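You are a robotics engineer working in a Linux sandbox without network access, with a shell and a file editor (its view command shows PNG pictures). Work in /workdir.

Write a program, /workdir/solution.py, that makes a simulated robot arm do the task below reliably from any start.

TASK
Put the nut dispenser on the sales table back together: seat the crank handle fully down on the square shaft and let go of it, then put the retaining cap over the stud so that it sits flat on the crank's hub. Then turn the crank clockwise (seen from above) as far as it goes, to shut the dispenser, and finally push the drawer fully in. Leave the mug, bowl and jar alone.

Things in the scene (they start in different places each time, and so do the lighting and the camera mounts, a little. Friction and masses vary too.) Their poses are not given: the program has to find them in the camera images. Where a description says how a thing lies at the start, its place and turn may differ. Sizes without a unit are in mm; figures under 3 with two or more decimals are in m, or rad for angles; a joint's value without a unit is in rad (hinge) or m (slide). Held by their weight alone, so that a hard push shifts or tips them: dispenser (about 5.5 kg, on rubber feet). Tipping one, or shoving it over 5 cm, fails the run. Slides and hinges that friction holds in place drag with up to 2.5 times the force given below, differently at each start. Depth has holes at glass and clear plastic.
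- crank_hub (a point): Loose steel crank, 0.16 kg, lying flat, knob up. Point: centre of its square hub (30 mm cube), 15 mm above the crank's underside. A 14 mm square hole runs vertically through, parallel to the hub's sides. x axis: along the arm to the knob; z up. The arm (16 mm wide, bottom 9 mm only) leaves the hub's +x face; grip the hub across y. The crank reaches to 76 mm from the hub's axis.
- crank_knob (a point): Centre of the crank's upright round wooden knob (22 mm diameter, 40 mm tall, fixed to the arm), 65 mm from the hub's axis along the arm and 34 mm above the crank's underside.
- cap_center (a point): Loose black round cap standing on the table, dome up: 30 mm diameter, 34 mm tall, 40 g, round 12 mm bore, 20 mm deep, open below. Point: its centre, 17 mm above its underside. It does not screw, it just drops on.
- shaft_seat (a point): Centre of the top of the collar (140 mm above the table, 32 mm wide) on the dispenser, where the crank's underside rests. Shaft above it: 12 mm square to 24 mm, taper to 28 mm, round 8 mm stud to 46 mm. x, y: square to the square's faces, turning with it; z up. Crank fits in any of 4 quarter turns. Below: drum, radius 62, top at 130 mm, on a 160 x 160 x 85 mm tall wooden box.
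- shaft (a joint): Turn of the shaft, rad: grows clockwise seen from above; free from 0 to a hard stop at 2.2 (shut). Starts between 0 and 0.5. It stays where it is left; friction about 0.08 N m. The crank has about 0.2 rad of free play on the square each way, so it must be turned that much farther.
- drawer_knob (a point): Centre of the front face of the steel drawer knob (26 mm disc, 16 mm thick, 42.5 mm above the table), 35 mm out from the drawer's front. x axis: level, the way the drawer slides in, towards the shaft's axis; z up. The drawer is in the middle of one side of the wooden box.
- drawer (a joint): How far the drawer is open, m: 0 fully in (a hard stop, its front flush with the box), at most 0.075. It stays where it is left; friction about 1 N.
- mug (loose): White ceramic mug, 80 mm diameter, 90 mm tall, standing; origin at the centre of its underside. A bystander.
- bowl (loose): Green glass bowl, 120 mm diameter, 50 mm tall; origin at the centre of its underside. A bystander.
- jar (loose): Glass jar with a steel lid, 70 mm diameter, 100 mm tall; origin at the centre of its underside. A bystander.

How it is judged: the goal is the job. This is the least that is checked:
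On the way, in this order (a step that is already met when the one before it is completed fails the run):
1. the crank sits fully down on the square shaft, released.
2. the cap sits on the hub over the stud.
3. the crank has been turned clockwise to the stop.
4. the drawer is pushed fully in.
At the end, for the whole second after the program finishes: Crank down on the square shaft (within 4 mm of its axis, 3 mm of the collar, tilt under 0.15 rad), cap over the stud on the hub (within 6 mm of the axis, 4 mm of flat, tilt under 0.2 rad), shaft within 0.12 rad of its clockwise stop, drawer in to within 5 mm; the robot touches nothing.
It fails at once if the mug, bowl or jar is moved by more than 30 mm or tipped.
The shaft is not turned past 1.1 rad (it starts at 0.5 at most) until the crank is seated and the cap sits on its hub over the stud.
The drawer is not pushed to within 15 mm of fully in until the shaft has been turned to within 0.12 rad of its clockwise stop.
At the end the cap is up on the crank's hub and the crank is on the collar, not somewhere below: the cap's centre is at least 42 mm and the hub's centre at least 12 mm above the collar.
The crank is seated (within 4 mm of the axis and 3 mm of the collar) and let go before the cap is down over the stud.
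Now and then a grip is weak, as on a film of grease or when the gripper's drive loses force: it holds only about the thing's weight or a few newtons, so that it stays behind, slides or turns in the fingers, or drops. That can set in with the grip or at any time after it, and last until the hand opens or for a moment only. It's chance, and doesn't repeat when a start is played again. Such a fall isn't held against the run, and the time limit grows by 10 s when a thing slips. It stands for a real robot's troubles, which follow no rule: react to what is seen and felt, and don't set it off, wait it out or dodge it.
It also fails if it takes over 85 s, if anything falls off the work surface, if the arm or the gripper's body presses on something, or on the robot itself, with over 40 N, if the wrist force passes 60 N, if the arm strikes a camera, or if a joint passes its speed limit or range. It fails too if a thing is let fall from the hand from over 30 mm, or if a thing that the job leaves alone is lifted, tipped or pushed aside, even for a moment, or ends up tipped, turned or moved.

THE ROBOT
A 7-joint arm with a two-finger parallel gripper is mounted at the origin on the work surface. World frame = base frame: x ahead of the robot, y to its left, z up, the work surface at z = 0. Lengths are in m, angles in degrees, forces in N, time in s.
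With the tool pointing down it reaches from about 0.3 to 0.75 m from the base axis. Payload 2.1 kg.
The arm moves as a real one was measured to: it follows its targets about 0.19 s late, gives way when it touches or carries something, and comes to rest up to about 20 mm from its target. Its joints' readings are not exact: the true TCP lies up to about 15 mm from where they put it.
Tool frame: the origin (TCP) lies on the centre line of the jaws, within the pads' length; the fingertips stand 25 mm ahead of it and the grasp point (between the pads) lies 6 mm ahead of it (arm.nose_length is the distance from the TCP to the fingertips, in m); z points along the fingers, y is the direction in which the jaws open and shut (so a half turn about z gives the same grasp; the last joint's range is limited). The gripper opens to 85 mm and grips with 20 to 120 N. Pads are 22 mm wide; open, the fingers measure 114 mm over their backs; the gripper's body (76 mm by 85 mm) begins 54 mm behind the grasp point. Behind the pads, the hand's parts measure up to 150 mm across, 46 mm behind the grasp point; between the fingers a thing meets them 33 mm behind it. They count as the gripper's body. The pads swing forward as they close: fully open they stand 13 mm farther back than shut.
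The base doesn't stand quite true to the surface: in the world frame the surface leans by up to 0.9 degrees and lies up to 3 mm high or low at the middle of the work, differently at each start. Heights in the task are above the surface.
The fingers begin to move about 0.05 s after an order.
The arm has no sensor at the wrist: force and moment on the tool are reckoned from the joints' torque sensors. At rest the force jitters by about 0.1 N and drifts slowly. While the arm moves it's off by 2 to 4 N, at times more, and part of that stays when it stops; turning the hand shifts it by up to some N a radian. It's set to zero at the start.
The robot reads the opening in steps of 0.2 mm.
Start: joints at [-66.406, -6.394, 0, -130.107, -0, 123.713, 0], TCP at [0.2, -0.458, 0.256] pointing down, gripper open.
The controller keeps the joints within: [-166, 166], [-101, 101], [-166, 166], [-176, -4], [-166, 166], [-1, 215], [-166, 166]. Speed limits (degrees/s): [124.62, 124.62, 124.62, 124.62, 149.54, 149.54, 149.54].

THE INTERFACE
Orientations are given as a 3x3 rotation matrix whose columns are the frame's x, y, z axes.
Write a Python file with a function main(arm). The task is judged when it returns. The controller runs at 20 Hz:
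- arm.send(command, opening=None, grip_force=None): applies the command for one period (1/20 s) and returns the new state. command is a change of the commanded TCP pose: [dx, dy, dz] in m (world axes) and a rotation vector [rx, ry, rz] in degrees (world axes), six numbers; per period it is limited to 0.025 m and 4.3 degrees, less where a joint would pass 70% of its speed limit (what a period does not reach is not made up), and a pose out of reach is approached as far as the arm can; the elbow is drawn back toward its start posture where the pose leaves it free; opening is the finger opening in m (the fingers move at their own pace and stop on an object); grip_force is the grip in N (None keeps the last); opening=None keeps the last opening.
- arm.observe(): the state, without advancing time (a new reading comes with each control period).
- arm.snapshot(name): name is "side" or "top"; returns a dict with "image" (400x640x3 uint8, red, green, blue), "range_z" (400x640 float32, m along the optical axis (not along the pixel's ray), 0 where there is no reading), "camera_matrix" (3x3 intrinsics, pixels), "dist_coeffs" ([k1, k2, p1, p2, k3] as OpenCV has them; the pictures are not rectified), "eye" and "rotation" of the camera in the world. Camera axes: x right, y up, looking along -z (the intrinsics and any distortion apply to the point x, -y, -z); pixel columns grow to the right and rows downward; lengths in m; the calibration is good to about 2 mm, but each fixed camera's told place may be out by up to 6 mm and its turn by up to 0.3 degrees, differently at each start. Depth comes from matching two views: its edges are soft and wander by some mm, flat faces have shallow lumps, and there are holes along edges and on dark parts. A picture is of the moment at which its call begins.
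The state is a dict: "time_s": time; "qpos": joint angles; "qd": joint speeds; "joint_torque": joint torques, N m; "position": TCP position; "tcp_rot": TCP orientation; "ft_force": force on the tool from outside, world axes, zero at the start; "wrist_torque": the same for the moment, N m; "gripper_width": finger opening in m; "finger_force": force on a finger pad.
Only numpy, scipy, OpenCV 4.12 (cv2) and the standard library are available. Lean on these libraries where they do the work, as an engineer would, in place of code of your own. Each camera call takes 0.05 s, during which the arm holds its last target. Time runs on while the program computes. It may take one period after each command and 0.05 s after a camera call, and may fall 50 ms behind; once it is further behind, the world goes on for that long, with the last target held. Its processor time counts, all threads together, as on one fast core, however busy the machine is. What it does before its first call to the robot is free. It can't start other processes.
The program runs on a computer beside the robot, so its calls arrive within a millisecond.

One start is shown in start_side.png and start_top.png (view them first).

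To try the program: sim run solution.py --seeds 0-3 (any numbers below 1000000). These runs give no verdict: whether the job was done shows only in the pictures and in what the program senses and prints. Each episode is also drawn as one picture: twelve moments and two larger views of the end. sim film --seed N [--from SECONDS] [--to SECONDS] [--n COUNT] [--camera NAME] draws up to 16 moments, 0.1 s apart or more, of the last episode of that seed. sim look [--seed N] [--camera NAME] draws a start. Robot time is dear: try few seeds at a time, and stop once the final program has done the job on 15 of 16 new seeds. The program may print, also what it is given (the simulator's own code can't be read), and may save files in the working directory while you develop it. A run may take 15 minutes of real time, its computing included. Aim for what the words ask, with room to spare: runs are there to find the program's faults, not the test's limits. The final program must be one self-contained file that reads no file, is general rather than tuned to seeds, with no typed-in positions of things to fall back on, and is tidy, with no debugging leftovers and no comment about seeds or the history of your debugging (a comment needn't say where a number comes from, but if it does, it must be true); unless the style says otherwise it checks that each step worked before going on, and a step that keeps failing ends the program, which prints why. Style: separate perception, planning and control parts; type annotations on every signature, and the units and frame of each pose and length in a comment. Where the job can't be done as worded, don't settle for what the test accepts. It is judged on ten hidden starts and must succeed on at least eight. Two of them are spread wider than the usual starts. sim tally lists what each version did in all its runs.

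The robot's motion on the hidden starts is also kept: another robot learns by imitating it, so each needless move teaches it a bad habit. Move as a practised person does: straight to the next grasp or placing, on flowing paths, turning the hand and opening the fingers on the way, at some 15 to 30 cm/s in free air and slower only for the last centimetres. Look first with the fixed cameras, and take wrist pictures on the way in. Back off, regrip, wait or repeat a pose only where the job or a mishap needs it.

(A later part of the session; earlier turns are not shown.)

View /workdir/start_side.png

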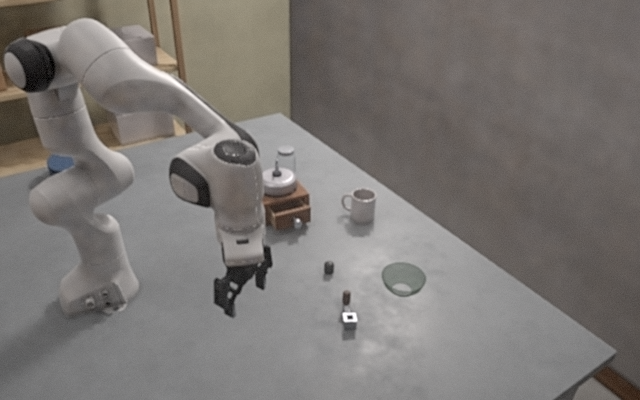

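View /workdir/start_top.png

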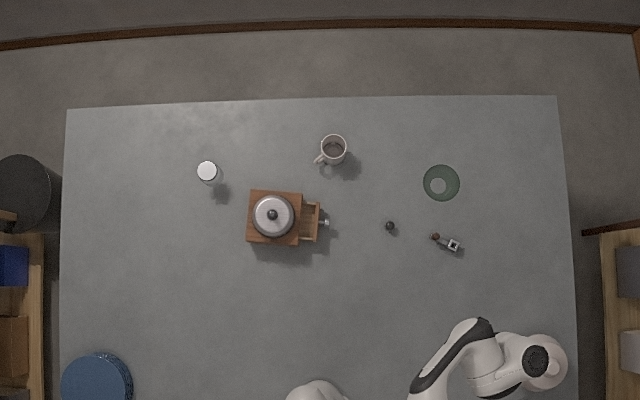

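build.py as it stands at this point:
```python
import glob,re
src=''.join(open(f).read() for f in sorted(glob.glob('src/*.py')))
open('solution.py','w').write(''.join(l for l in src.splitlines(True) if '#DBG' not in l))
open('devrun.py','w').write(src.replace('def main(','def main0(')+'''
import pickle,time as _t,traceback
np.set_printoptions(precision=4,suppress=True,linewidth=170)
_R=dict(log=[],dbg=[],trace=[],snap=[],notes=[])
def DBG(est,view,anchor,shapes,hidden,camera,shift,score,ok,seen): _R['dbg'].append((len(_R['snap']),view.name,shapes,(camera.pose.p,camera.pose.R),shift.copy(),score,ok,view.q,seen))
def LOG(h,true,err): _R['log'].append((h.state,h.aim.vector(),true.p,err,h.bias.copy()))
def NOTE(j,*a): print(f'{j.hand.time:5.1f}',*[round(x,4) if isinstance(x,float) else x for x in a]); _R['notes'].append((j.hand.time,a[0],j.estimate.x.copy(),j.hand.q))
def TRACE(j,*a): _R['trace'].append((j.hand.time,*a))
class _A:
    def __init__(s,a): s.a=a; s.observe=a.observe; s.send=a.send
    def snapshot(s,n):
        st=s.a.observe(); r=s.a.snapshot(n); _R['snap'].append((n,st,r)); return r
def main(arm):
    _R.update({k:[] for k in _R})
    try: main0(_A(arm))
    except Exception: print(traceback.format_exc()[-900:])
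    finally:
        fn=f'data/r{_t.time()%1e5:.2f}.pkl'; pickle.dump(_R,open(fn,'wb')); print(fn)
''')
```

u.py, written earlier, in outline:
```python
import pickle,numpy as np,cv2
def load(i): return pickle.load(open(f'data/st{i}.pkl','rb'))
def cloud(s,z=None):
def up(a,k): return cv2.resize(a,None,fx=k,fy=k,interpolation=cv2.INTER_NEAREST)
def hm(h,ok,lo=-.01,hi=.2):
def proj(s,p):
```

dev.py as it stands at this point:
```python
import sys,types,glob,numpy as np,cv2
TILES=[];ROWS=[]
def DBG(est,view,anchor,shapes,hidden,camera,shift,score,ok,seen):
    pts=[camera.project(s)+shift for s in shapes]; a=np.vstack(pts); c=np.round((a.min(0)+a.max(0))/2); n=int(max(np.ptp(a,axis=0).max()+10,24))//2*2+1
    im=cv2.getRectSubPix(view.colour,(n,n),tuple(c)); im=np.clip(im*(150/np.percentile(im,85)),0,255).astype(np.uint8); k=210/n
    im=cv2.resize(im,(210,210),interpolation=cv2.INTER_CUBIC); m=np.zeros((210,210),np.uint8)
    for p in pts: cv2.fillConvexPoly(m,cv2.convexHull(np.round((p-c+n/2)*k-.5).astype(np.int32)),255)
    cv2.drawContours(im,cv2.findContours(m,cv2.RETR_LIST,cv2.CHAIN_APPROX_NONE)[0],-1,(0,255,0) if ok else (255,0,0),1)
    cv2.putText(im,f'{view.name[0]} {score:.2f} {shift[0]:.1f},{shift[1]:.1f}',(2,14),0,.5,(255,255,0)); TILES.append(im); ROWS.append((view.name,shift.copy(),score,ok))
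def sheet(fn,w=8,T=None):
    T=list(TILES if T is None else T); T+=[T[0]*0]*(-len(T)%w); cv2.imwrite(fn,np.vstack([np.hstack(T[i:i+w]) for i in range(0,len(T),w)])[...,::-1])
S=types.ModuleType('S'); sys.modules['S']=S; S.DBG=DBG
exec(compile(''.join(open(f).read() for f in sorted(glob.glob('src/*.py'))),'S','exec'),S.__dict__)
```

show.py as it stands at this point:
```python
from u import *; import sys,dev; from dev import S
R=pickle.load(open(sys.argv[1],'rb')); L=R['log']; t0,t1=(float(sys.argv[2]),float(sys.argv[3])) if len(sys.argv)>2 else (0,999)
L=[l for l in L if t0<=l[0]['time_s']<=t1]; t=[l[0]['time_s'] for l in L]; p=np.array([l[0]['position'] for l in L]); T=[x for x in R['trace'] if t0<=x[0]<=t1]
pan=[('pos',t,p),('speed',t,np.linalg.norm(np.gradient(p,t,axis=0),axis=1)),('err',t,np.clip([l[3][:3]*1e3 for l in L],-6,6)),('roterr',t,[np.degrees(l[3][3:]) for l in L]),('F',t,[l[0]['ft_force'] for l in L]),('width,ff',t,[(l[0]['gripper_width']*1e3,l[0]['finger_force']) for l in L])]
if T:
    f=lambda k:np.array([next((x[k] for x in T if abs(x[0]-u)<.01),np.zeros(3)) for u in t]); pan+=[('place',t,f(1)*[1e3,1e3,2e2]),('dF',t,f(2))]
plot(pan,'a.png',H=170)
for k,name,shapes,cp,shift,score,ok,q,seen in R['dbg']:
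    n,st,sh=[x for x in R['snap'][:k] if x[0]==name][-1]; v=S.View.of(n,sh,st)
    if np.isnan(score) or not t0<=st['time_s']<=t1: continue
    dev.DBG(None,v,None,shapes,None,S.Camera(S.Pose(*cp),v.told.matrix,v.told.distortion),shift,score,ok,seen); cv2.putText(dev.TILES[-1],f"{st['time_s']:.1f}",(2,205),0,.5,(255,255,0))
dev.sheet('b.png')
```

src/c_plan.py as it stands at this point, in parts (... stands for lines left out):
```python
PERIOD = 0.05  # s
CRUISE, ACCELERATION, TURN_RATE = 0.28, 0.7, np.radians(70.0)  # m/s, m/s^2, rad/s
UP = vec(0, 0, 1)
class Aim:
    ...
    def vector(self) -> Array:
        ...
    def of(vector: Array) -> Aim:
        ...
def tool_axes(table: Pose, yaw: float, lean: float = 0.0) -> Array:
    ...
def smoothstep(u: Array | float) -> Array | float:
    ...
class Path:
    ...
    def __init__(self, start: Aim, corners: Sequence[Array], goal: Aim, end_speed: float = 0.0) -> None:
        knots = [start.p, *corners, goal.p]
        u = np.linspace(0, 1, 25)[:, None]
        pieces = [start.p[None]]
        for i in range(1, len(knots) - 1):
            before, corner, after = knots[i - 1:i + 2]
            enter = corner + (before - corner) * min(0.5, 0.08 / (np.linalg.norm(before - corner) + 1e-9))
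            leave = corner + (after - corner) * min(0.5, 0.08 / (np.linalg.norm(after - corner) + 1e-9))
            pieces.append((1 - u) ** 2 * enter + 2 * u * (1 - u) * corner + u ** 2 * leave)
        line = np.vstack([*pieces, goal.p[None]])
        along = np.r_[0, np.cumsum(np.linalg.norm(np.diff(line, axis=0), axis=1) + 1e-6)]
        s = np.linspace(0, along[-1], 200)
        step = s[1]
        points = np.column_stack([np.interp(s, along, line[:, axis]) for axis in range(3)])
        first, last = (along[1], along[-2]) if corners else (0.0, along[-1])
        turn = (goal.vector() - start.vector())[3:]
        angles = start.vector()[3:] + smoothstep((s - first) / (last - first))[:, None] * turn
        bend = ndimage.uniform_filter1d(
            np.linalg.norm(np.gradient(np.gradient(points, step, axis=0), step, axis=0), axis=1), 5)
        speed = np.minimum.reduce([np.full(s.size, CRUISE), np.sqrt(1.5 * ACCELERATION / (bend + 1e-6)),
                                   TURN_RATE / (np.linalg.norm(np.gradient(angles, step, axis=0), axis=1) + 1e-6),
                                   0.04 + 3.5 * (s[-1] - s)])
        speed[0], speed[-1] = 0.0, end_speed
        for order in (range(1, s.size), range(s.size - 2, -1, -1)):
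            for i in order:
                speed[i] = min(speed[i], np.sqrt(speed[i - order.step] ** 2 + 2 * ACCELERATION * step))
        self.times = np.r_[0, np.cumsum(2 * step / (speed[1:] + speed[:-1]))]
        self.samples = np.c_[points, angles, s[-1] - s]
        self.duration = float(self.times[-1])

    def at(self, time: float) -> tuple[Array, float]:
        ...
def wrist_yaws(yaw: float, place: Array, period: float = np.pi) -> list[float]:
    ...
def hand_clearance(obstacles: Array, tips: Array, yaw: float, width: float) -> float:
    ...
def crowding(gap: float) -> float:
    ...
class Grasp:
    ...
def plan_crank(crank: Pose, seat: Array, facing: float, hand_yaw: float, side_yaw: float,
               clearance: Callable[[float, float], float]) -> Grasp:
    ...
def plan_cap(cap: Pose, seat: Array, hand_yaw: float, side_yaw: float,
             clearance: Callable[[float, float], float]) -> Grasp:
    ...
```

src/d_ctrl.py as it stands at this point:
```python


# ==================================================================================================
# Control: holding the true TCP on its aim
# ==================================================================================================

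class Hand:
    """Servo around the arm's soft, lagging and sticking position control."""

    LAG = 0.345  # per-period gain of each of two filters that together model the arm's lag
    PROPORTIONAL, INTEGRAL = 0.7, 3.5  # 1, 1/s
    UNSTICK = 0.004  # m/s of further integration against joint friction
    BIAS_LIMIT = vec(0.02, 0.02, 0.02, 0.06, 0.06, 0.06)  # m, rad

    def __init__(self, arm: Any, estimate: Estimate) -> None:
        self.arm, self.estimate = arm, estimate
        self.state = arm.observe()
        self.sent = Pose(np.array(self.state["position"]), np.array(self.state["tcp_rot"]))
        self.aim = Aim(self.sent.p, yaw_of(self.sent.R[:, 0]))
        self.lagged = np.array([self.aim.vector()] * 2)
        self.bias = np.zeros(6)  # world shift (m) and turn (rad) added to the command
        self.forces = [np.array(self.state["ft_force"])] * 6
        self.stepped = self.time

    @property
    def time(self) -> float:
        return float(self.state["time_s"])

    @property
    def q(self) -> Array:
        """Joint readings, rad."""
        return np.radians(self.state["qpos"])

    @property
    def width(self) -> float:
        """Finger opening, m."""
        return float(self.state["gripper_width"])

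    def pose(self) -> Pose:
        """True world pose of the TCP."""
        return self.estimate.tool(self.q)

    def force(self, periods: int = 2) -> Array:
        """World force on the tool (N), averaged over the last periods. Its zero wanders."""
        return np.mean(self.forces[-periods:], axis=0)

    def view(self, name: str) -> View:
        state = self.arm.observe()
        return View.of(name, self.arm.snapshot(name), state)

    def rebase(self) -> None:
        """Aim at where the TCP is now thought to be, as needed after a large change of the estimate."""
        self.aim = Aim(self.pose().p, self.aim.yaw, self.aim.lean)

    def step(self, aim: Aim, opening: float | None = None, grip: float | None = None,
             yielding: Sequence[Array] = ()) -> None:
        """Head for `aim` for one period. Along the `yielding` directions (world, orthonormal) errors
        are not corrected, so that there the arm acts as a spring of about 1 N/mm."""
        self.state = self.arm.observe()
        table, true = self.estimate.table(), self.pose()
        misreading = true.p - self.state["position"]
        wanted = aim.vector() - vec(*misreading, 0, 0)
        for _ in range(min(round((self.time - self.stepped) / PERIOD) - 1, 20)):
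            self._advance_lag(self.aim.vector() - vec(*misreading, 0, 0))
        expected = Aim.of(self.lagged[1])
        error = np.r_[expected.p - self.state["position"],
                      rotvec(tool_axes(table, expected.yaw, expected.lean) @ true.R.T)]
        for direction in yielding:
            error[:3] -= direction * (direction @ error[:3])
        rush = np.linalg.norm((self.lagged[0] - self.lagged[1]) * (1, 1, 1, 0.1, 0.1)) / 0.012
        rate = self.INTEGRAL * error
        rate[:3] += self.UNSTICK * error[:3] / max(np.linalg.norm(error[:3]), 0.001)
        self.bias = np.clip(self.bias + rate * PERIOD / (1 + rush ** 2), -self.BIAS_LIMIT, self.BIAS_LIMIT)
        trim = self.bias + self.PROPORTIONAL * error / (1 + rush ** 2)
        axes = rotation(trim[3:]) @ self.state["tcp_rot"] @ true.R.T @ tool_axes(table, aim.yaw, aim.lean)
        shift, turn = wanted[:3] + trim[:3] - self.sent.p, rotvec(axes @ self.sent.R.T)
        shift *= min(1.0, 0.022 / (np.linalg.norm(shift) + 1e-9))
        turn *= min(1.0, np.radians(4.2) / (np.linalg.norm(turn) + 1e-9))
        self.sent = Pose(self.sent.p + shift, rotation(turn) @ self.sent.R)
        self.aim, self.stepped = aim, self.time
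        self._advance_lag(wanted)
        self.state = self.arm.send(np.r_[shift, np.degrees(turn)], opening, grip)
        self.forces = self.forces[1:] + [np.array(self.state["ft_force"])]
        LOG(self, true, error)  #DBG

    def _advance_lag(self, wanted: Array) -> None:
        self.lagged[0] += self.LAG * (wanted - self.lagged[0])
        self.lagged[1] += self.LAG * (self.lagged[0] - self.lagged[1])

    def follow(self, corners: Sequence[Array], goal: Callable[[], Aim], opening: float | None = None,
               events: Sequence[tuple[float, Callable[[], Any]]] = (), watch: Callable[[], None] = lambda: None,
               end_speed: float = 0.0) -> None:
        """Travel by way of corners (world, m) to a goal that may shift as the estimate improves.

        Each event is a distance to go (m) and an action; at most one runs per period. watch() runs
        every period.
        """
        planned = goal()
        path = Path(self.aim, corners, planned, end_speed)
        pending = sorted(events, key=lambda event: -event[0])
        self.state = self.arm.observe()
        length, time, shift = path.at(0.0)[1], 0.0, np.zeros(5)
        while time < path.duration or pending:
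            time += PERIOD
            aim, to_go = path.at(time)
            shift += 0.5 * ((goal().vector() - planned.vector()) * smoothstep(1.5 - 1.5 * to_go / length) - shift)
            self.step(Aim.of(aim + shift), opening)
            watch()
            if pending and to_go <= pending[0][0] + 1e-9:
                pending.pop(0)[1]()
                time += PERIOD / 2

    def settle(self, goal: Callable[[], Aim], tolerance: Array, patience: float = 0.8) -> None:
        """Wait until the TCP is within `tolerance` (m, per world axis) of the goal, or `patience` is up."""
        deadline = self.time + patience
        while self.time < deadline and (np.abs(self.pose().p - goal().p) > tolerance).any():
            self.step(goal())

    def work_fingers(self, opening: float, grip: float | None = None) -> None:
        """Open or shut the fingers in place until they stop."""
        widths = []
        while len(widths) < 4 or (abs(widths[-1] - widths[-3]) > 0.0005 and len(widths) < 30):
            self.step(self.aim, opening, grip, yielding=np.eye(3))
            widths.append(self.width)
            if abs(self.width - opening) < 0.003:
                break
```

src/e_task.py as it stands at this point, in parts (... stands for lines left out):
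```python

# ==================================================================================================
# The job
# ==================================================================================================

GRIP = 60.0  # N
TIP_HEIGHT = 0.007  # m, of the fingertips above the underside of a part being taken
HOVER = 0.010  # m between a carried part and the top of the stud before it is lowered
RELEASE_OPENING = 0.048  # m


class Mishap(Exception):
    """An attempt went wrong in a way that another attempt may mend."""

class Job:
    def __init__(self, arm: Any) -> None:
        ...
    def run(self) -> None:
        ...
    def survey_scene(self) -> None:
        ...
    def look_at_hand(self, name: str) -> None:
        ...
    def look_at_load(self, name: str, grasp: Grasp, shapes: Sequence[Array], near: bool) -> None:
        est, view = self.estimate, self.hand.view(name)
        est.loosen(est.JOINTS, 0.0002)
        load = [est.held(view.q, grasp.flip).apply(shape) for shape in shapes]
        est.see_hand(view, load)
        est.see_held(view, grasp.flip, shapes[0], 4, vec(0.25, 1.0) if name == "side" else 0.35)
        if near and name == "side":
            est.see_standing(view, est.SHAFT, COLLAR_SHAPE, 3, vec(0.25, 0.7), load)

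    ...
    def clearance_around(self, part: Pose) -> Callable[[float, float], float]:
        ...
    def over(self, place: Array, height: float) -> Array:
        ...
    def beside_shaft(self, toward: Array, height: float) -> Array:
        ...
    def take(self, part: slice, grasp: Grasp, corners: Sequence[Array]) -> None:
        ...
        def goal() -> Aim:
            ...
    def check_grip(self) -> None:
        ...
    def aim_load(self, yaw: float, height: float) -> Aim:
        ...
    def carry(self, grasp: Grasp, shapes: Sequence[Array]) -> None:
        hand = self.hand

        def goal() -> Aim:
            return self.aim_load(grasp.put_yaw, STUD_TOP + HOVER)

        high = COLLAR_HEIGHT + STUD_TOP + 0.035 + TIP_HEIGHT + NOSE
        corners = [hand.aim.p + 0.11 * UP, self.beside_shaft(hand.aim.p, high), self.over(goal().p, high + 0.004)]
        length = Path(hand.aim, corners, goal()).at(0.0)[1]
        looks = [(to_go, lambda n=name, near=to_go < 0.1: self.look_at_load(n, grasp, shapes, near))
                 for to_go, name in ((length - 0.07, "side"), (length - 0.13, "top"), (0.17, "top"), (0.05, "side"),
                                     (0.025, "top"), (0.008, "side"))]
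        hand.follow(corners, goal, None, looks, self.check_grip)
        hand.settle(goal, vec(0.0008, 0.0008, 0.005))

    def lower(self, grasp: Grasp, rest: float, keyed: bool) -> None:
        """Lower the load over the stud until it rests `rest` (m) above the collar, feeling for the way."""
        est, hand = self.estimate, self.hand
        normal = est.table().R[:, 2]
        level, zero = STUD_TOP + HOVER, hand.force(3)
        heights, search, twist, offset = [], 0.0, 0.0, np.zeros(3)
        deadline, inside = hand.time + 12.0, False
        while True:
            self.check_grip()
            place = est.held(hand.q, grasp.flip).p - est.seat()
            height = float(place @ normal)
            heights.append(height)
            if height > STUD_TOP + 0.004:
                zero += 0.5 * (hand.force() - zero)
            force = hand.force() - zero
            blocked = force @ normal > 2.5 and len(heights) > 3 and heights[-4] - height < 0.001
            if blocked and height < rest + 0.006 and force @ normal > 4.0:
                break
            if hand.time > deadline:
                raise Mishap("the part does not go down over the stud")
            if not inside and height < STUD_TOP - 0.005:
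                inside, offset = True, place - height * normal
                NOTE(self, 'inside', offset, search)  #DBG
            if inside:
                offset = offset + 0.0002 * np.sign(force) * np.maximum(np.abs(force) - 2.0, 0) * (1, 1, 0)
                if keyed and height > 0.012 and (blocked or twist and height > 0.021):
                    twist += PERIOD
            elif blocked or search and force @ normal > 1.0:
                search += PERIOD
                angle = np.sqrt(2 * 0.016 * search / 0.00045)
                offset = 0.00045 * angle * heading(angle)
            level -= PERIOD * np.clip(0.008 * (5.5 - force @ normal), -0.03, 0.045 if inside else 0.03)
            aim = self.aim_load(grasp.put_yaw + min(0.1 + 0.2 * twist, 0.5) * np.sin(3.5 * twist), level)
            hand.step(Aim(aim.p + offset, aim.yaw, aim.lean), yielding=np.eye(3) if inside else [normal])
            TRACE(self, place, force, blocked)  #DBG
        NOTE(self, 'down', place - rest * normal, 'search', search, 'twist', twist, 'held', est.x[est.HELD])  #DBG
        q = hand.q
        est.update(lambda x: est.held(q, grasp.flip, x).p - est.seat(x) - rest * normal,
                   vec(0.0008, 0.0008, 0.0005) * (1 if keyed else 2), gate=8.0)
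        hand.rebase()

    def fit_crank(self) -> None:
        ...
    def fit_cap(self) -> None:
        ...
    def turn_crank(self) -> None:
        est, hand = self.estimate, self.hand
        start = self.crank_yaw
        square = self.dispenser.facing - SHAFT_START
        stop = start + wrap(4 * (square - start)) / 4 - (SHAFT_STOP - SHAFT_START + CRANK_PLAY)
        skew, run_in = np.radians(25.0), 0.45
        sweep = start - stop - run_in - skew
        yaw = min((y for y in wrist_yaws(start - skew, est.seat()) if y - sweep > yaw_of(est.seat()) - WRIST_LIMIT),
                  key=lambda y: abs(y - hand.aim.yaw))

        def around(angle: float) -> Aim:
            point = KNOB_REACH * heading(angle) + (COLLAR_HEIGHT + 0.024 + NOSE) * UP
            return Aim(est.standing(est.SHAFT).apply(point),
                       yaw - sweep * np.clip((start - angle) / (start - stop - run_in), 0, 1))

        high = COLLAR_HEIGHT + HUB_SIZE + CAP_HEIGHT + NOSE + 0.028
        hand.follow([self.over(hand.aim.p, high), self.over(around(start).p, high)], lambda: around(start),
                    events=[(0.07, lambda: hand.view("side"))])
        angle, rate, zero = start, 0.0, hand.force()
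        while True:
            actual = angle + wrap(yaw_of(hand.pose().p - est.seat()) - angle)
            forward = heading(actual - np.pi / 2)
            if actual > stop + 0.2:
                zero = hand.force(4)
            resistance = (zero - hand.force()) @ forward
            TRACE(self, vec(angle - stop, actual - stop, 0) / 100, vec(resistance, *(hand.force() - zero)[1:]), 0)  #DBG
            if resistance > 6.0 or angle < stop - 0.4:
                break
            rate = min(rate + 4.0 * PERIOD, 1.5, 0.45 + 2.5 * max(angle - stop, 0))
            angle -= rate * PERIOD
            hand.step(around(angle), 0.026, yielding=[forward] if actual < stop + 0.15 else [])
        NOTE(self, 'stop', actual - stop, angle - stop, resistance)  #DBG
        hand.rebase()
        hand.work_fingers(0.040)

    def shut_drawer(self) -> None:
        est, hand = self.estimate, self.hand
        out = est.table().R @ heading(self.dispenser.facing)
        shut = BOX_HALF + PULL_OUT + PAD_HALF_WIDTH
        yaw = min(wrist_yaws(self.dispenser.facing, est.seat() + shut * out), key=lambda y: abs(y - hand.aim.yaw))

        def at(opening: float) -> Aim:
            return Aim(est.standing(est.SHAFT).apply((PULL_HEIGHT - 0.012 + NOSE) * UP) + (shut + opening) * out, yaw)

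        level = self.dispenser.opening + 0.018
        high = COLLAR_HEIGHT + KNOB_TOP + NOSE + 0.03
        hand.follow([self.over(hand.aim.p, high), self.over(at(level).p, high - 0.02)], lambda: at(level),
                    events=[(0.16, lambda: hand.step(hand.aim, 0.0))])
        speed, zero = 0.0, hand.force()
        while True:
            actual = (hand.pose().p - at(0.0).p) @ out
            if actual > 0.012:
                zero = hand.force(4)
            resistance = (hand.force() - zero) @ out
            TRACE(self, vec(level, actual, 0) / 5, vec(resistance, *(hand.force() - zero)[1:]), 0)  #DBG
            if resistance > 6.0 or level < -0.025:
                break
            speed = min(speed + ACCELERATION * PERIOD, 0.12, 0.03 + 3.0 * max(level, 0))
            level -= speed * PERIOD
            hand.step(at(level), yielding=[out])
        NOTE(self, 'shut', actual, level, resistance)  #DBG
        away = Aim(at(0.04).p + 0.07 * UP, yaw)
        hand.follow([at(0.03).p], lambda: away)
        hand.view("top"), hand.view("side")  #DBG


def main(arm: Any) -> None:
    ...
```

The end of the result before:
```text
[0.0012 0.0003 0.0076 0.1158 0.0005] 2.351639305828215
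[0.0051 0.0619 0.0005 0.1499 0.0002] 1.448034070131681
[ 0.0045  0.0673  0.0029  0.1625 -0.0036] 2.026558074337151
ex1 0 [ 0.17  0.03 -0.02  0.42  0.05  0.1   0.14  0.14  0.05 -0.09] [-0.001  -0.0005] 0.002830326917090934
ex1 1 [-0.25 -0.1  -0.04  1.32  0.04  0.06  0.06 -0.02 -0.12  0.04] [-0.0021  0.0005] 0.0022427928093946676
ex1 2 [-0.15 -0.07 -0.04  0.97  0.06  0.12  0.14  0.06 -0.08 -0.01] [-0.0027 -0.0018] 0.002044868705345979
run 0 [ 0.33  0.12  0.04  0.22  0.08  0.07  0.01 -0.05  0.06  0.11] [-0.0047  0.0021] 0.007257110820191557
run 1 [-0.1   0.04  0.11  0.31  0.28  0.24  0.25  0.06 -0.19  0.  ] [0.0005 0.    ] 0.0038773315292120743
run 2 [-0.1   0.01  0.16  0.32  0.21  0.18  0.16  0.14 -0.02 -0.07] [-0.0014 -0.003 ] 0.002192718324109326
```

```bash
cd /workdir; cat > ed.py <<'E'
def sub(f,*pairs):
    s=open(f).read()
    for a,b in zip(pairs[::2],pairs[1::2]):
        if isinstance(a,tuple): i=s.index(a[0]); j=s.index(a[1],i); s=s[:i]+b+s[j:]
        else: assert a in s,a; s=s.replace(a,b)
    open(f,'w').write(s)
E
python3 - <<'E'
from ed import sub
sub('show.py',"dev.sheet('b.png')","dev.TILES and dev.sheet('b.png')")
sub('src/c_plan.py',"0.04 + 3.5 * (s[-1] - s)","0.035 + 2.8 * (s[-1] - s)")
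sub('src/d_ctrl.py',("    LAG =","    BIAS_LIMIT"),'''    LAG = vec(0.1, 0.2, 0.3, 0.3, 0.1, 0.0, 0.0)  # share of each of the last commands in where the arm is
    INTEGRAL = 2.6  # 1/s
    UNSTICK = 0.003  # m/s of further integration against joint friction
''',
"self.lagged = np.array([self.aim.vector()] * 2)","self.history = [self.aim.vector()] * len(self.LAG)  # aims, in terms of the joint readings",
("        for _ in range(min(round","        error = np.r_"),'''        for _ in range(min(round((self.time - self.stepped) / PERIOD) - 1, len(self.LAG))):
            self.history = self.history[1:] + self.history[-1:]
        expected = Aim.of(self.LAG @ self.history)
''',
("        rush =","        rate ="),'''        rush = np.linalg.norm(self.history[-2][:3] - self.history[0][:3]) / (5 * PERIOD) / 0.1
''',
"        trim = self.bias + self.PROPORTIONAL * error / (1 + rush ** 2)\n","","trim[","self.bias[",
"        self._advance_lag(wanted)\n","        self.history = self.history[1:] + [wanted]\n",
("    def _advance_lag","    def follow"),"")
sub('src/e_task.py',
'''        hand.follow(corners, goal, None, looks, self.check_grip)
        hand.settle(goal, vec(0.0008, 0.0008, 0.005))
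''','''        hand.follow(corners, goal, None, looks, self.check_grip, end_speed=0.03)
''',
"HOVER = 0.010","HOVER = 0.014",
'vec(0.25, 1.0) if name','vec(0.25, 1.0 if len(shapes) > 1 else 3.0) if name',
'if near and name == "side":','if near and name == "side" and len(shapes) > 1:',
"        deadline, inside = hand.time + 12.0, False\n","        began, inside, aligned = hand.time, False, False\n",
"hand.time > deadline","hand.time > began + 12.0",
"            aim = self.aim_load(grasp.put_yaw +",'''            if not aligned:
                off = np.linalg.norm(place - height * normal)
                aligned = level < STUD_TOP + 0.004 and off < 0.0008 + 0.001 * (hand.time - began)
                level = max(level, STUD_TOP + 0.003)
                if aligned: NOTE(self, 'aligned', hand.time - began, off)  #DBG
            aim = self.aim_load(grasp.put_yaw +''',
("        angle, rate, zero = start","    def shut_drawer"),'''        angle, rate = start, 0.0
        while True:
            actual = angle + wrap(yaw_of(hand.pose().p - est.seat()) - angle)
            forward = heading(actual - np.pi / 2)
            push = 2 * hand.state["finger_force"]
            TRACE(self, vec(angle - stop, actual - stop, 0) / 100, vec(push, 0, 0), 0)  #DBG
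            if push > (7.5 if actual < stop + 0.15 else 14.0) or angle < stop - 0.9:
                break
            rate = min(rate + 4.0 * PERIOD, 1.5, 0.55 + 2.5 * max(angle - stop, 0))
            angle -= rate * PERIOD
            on_circle = max(angle, actual - 0.15) if actual < stop + 0.15 else angle
            aim = around(on_circle)
            hand.step(Aim(aim.p + KNOB_REACH * (on_circle - angle) * forward, aim.yaw), 0.026, yielding=[forward])
        NOTE(self, 'stop', actual - stop, angle - stop, push)  #DBG
        hand.aim = around(actual + 0.15)
        hand.work_fingers(RELEASE_OPENING)

''')
E
python3 build.py; sim run devrun.py --seeds 1-4
```

```text
seed 1: ran (6.22 s, 0.07 s of it while the program computed)
  peaks (forces smoothed over 0.04 s; joint_speed as a share of its limit): {'wrist_N': 4.31, 'joint_speed': 0.45}
  printed:
      0.0 survey Dispenser(facing=np.float64(-1.3439035240356336), opening=0.05500000000000006) [ 0.6312  0.2141  0.5355 -0.2196  0.5157 -0.3826 -2.1628]
      4.3 grip 0.029 [0.0009 0.0016 0.0334]
    Stopped: the fingers are 16 mm apart, so they don't hold the part.
    data/r14420.83.pkl
seed 2: ran (33.51 s, 0.06 s of it while the program computed)
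  peaks (forces smoothed over 0.04 s; joint_speed as a share of its limit): {'wrist_N': 14.21, 'joint_speed': 0.56}
  printed:
      0.0 survey Dispenser(facing=np.float64(-1.7976891295541595), opening=0.06400000000000007) [ 0.5411  0.2097  0.6484 -0.2337  0.3741 -0.2587 -0.4667]
      3.1 grip 0.029 [0.0018 0.0007 0.0318]
      6.7 aligned 0.55 0.0009
      7.4 inside [ 0.003  -0.0002  0.    ] 0.0
     14.3 down [-0.0012 -0.001  -0.0008] search 0.0 twist 5.4 held [-0.0014 -0.      0.0313  0.0004]
     18.5 grip 0.0278 [-0.0013  0.0012  0.0338]
     21.9 aligned 0.5 0.0013
     22.6 inside [ 0.0003 -0.0007 -0.    ] 0.0
     23.0 down [ 0.0012 -0.0008 -0.0014] search 0.0 twist 0.0 held [-0.0013  0.      0.0326 -0.0049]
     27.1 stop -0.2312 -0.3931 7.6526
     31.0 shut 0.0008 -0.0204 6.4452
    data/r14446.51.pkl
seed 3: ran (31.22 s, 0.07 s of it while the program computed)
  peaks (forces smoothed over 0.04 s; joint_speed as a share of its limit): {'wrist_N': 13.34, 'joint_speed': 0.57}
  printed:
      0.0 survey Dispenser(facing=np.float64(-1.5184364492350664), opening=0.05300000000000006) [ 0.4674  0.1794  0.5796 -0.1759  0.4435 -0.4137 -1.8388]
      2.9 grip 0.029 [-0.0005 -0.0017  0.0337]
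      6.8 aligned 0.5 0.0012
      7.4 inside [0.0033 0.0018 0.0001] 0.0
     12.3 down [ 0.0002  0.0002 -0.001 ] search 0.0 twist 3.55 held [-0.0013 -0.      0.0353 -0.0085]
     16.2 grip 0.0276 [-0.0015  0.0009  0.0337]
     19.4 aligned 0.6 0.0014
     20.1 inside [ 0.0009 -0.0002  0.    ] 0.0
     20.5 down [ 0.0016 -0.0001 -0.0012] search 0.0 twist 0.0 held [-0.0013  0.      0.0324 -0.0043]
     24.7 stop -0.2444 -0.4917 7.5489
     28.7 shut -0.001 -0.0261 6.0414
    data/r14439.29.pkl
seed 4: ran (33.62 s, 0.07 s of it while the program computed)
  peaks (forces smoothed over 0.04 s; joint_speed as a share of its limit): {'wrist_N': 11.41, 'joint_speed': 0.56}
  printed:
      0.0 survey Dispenser(facing=np.float64(-1.7976891295541595), opening=0.05500000000000006) [ 0.5386  0.2389  0.6418 -0.2666  0.5326 -0.2254 -1.1027]
      3.3 grip 0.029 [-0.0001 -0.0024  0.0331]
      6.9 aligned 0.65 0.0013
      7.5 inside [ 0.0036 -0.0003 -0.    ] 0.0
     12.5 down [-0.0012 -0.0006 -0.0018] search 0.0 twist 3.55 held [-0.0027 -0.      0.0353 -0.0062]
     16.9 grip 0.0276 [-0.0013  0.0009  0.0338]
     20.5 aligned 0.55 0.0006
     22.3 inside [-0.0017  0.      0.    ] 1.1
     23.0 down [-0.0022 -0.0013 -0.0022] search 1.1 twist 0.0 held [-0.0016 -0.      0.0329 -0.0034]
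     27.1 stop -0.2277 -0.4377 7.7745
     31.1 shut 0.0009 -0.0241 6.0876
    data/r14441.74.pkl
seed 1 drawn, picture: /workdir/pics/film_22_1.png
seed 2 drawn, picture: /workdir/pics/film_22_2.png
seed 3 drawn, picture: /workdir/pics/film_22_3.png
seed 4 drawn, picture: /workdir/pics/film_22_4.png
4 run
```

```bash
cd /workdir; python3 show.py data/r14446.51.pkl 5 15; cp a.png c.png; python3 show.py data/r14441.74.pkl 5 24; sim film --seed 1 --from 4.0 --to 5.5 --n 8
```

View /workdir/c.png

View /workdir/a.png

View /workdir/pics/film_22_1.png

```text
picture: /workdir/pics/part_0_1.png
```

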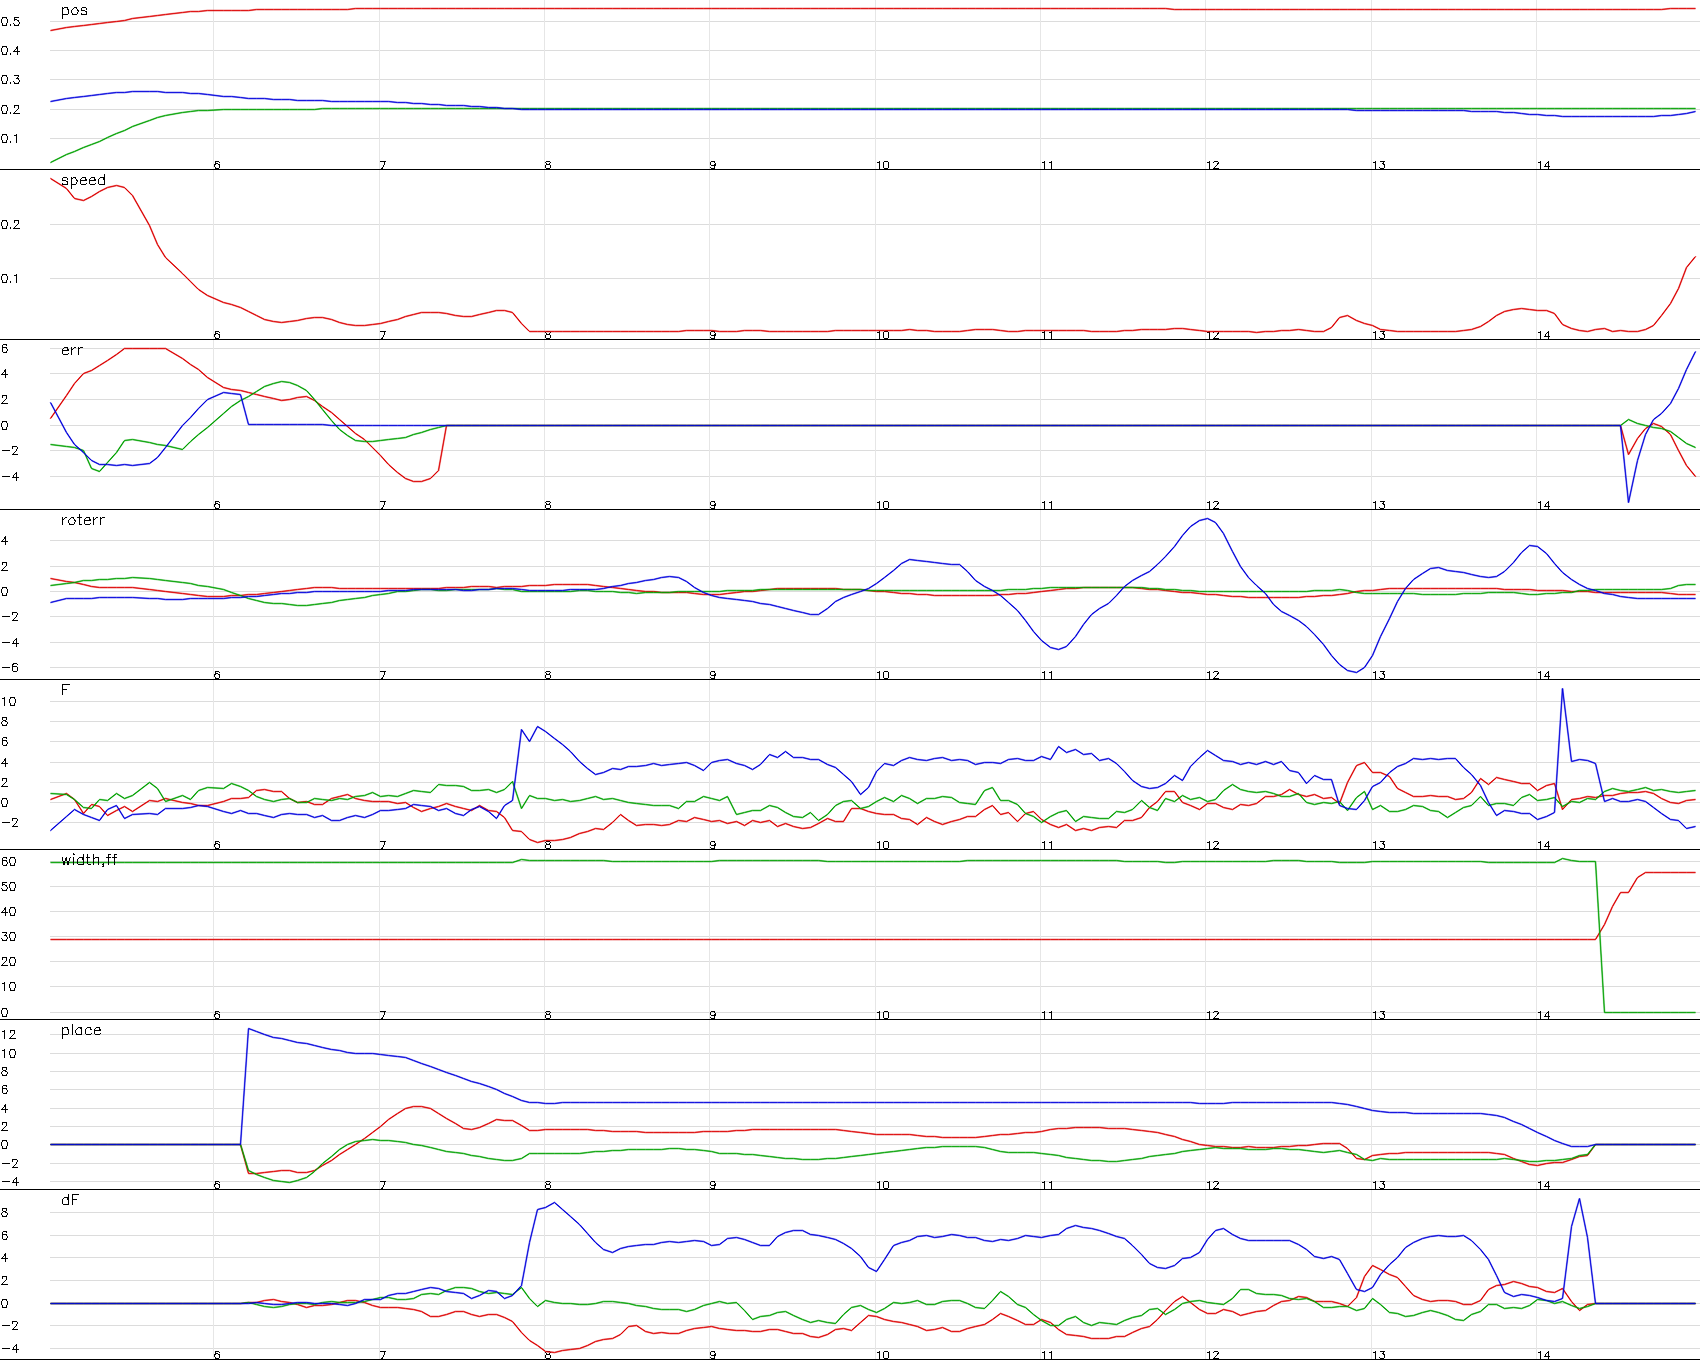

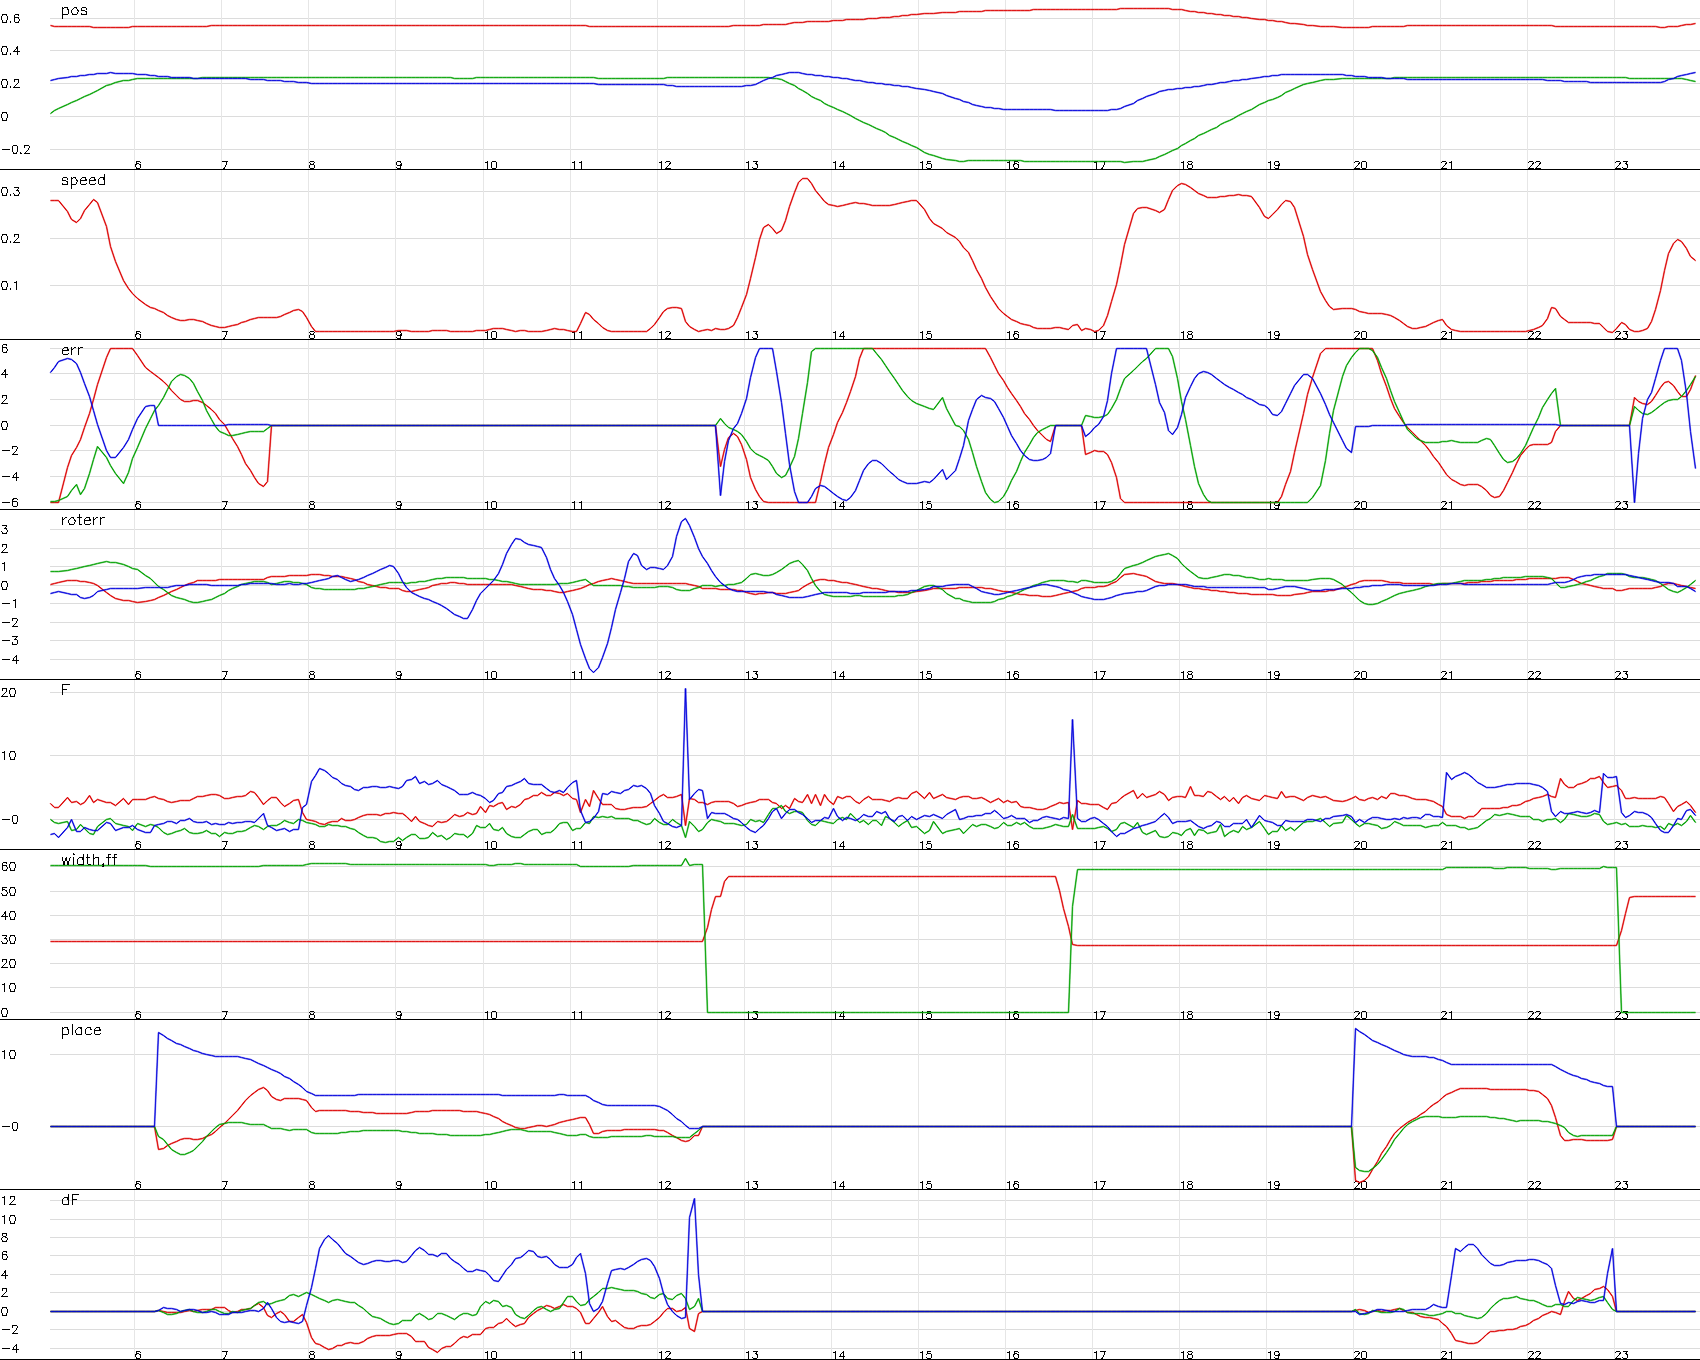

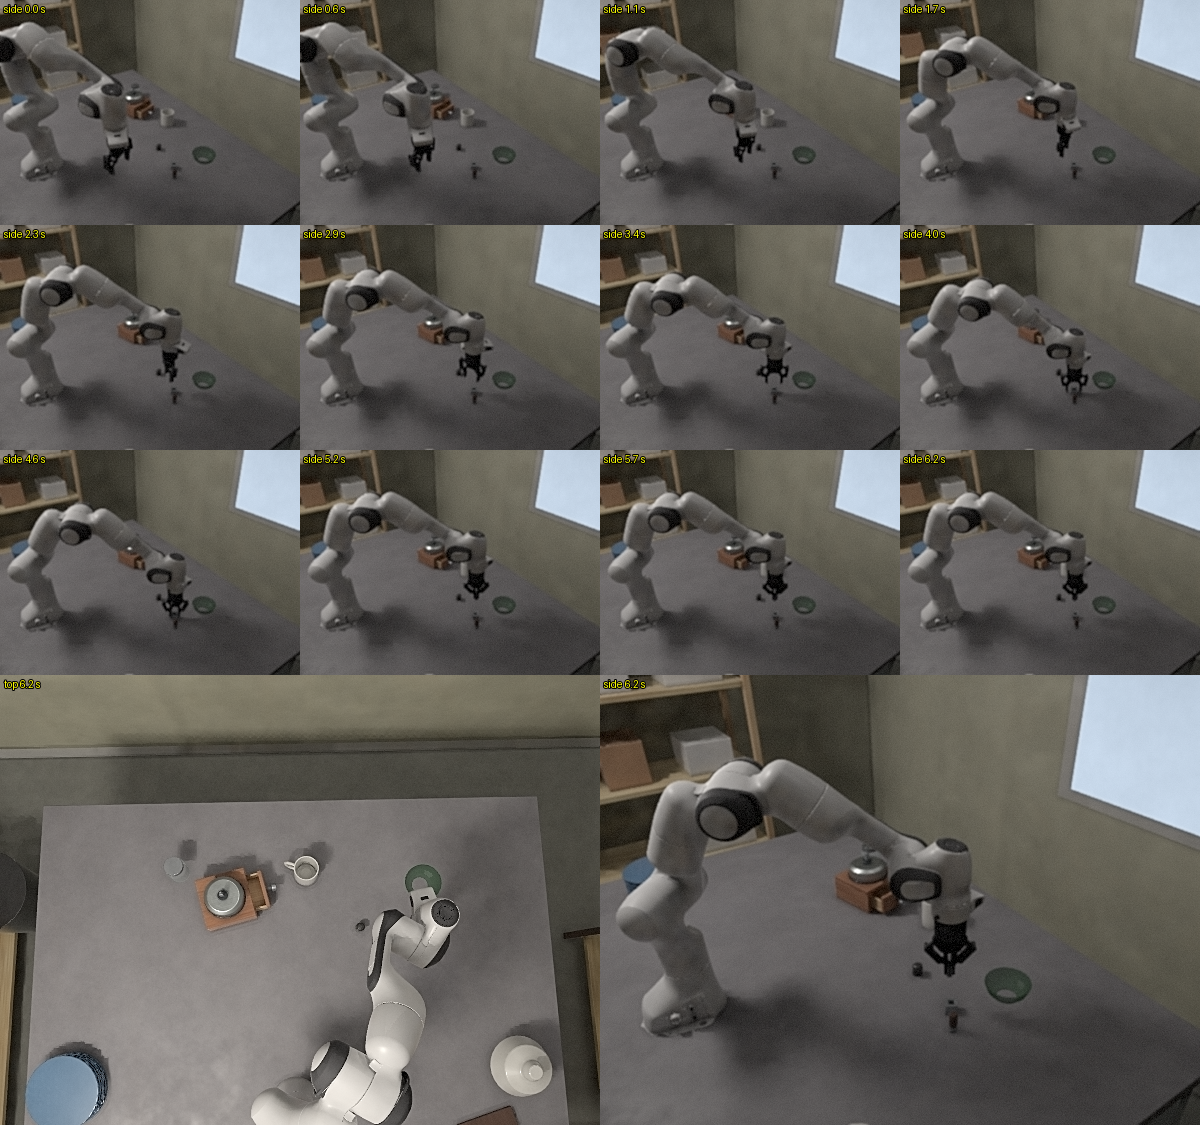

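```bash
cd /workdir; cat > t7.py <<'E'
from u import *; from dev import S; from scipy.optimize import least_squares
def jac(q):
    F=S.link_frames(q); p=F[6].apply([0,0,S.TOOL_LENGTH]); return np.array([np.r_[np.cross(f.R[:,2],p-f.p),f.R[:,2]] for f in F]).T
log,sn=pickle.load(open('data/ex1.pkl','rb'))
t=np.array([l[2]['time_s'] for l in log]); Q=np.radians([l[2]['qpos'] for l in log]); QD=np.radians([l[2]['qd'] for l in log])
st=sn[0][0]; dp=np.array([.2,-.458,.256])-st['position']; dR=S.link_frames(np.radians([-66.406,-6.394,0,-130.107,0,123.713,0]))[6].R@st['tcp_rot'].T
print(dp,np.degrees(S.rotvec(dR)))
E=np.array([np.r_[log[max(i-3,0)][0]-l[2]['position'],S.rotvec(log[max(i-3,0)][1]@l[2]['tcp_rot'].T)] for i,l in enumerate(log)])
EQ=np.array([np.linalg.pinv(jac(q))@e for q,e in zip(Q,E)])
plot([(f'j{j+1} err(deg) / qd/10',t,np.c_[np.clip(np.degrees(EQ[:,j]),-1.5,1.5),np.clip(np.degrees(np.gradient(Q[:,j],t))/5,-1,1)]) for j in range(7)],'a.png',H=190)
E
python3 t7.py
```

View /workdir/a.png

```text
[ 0.     -0.0002  0.0044] [-0.4871 -0.2132 -0.0003]
```

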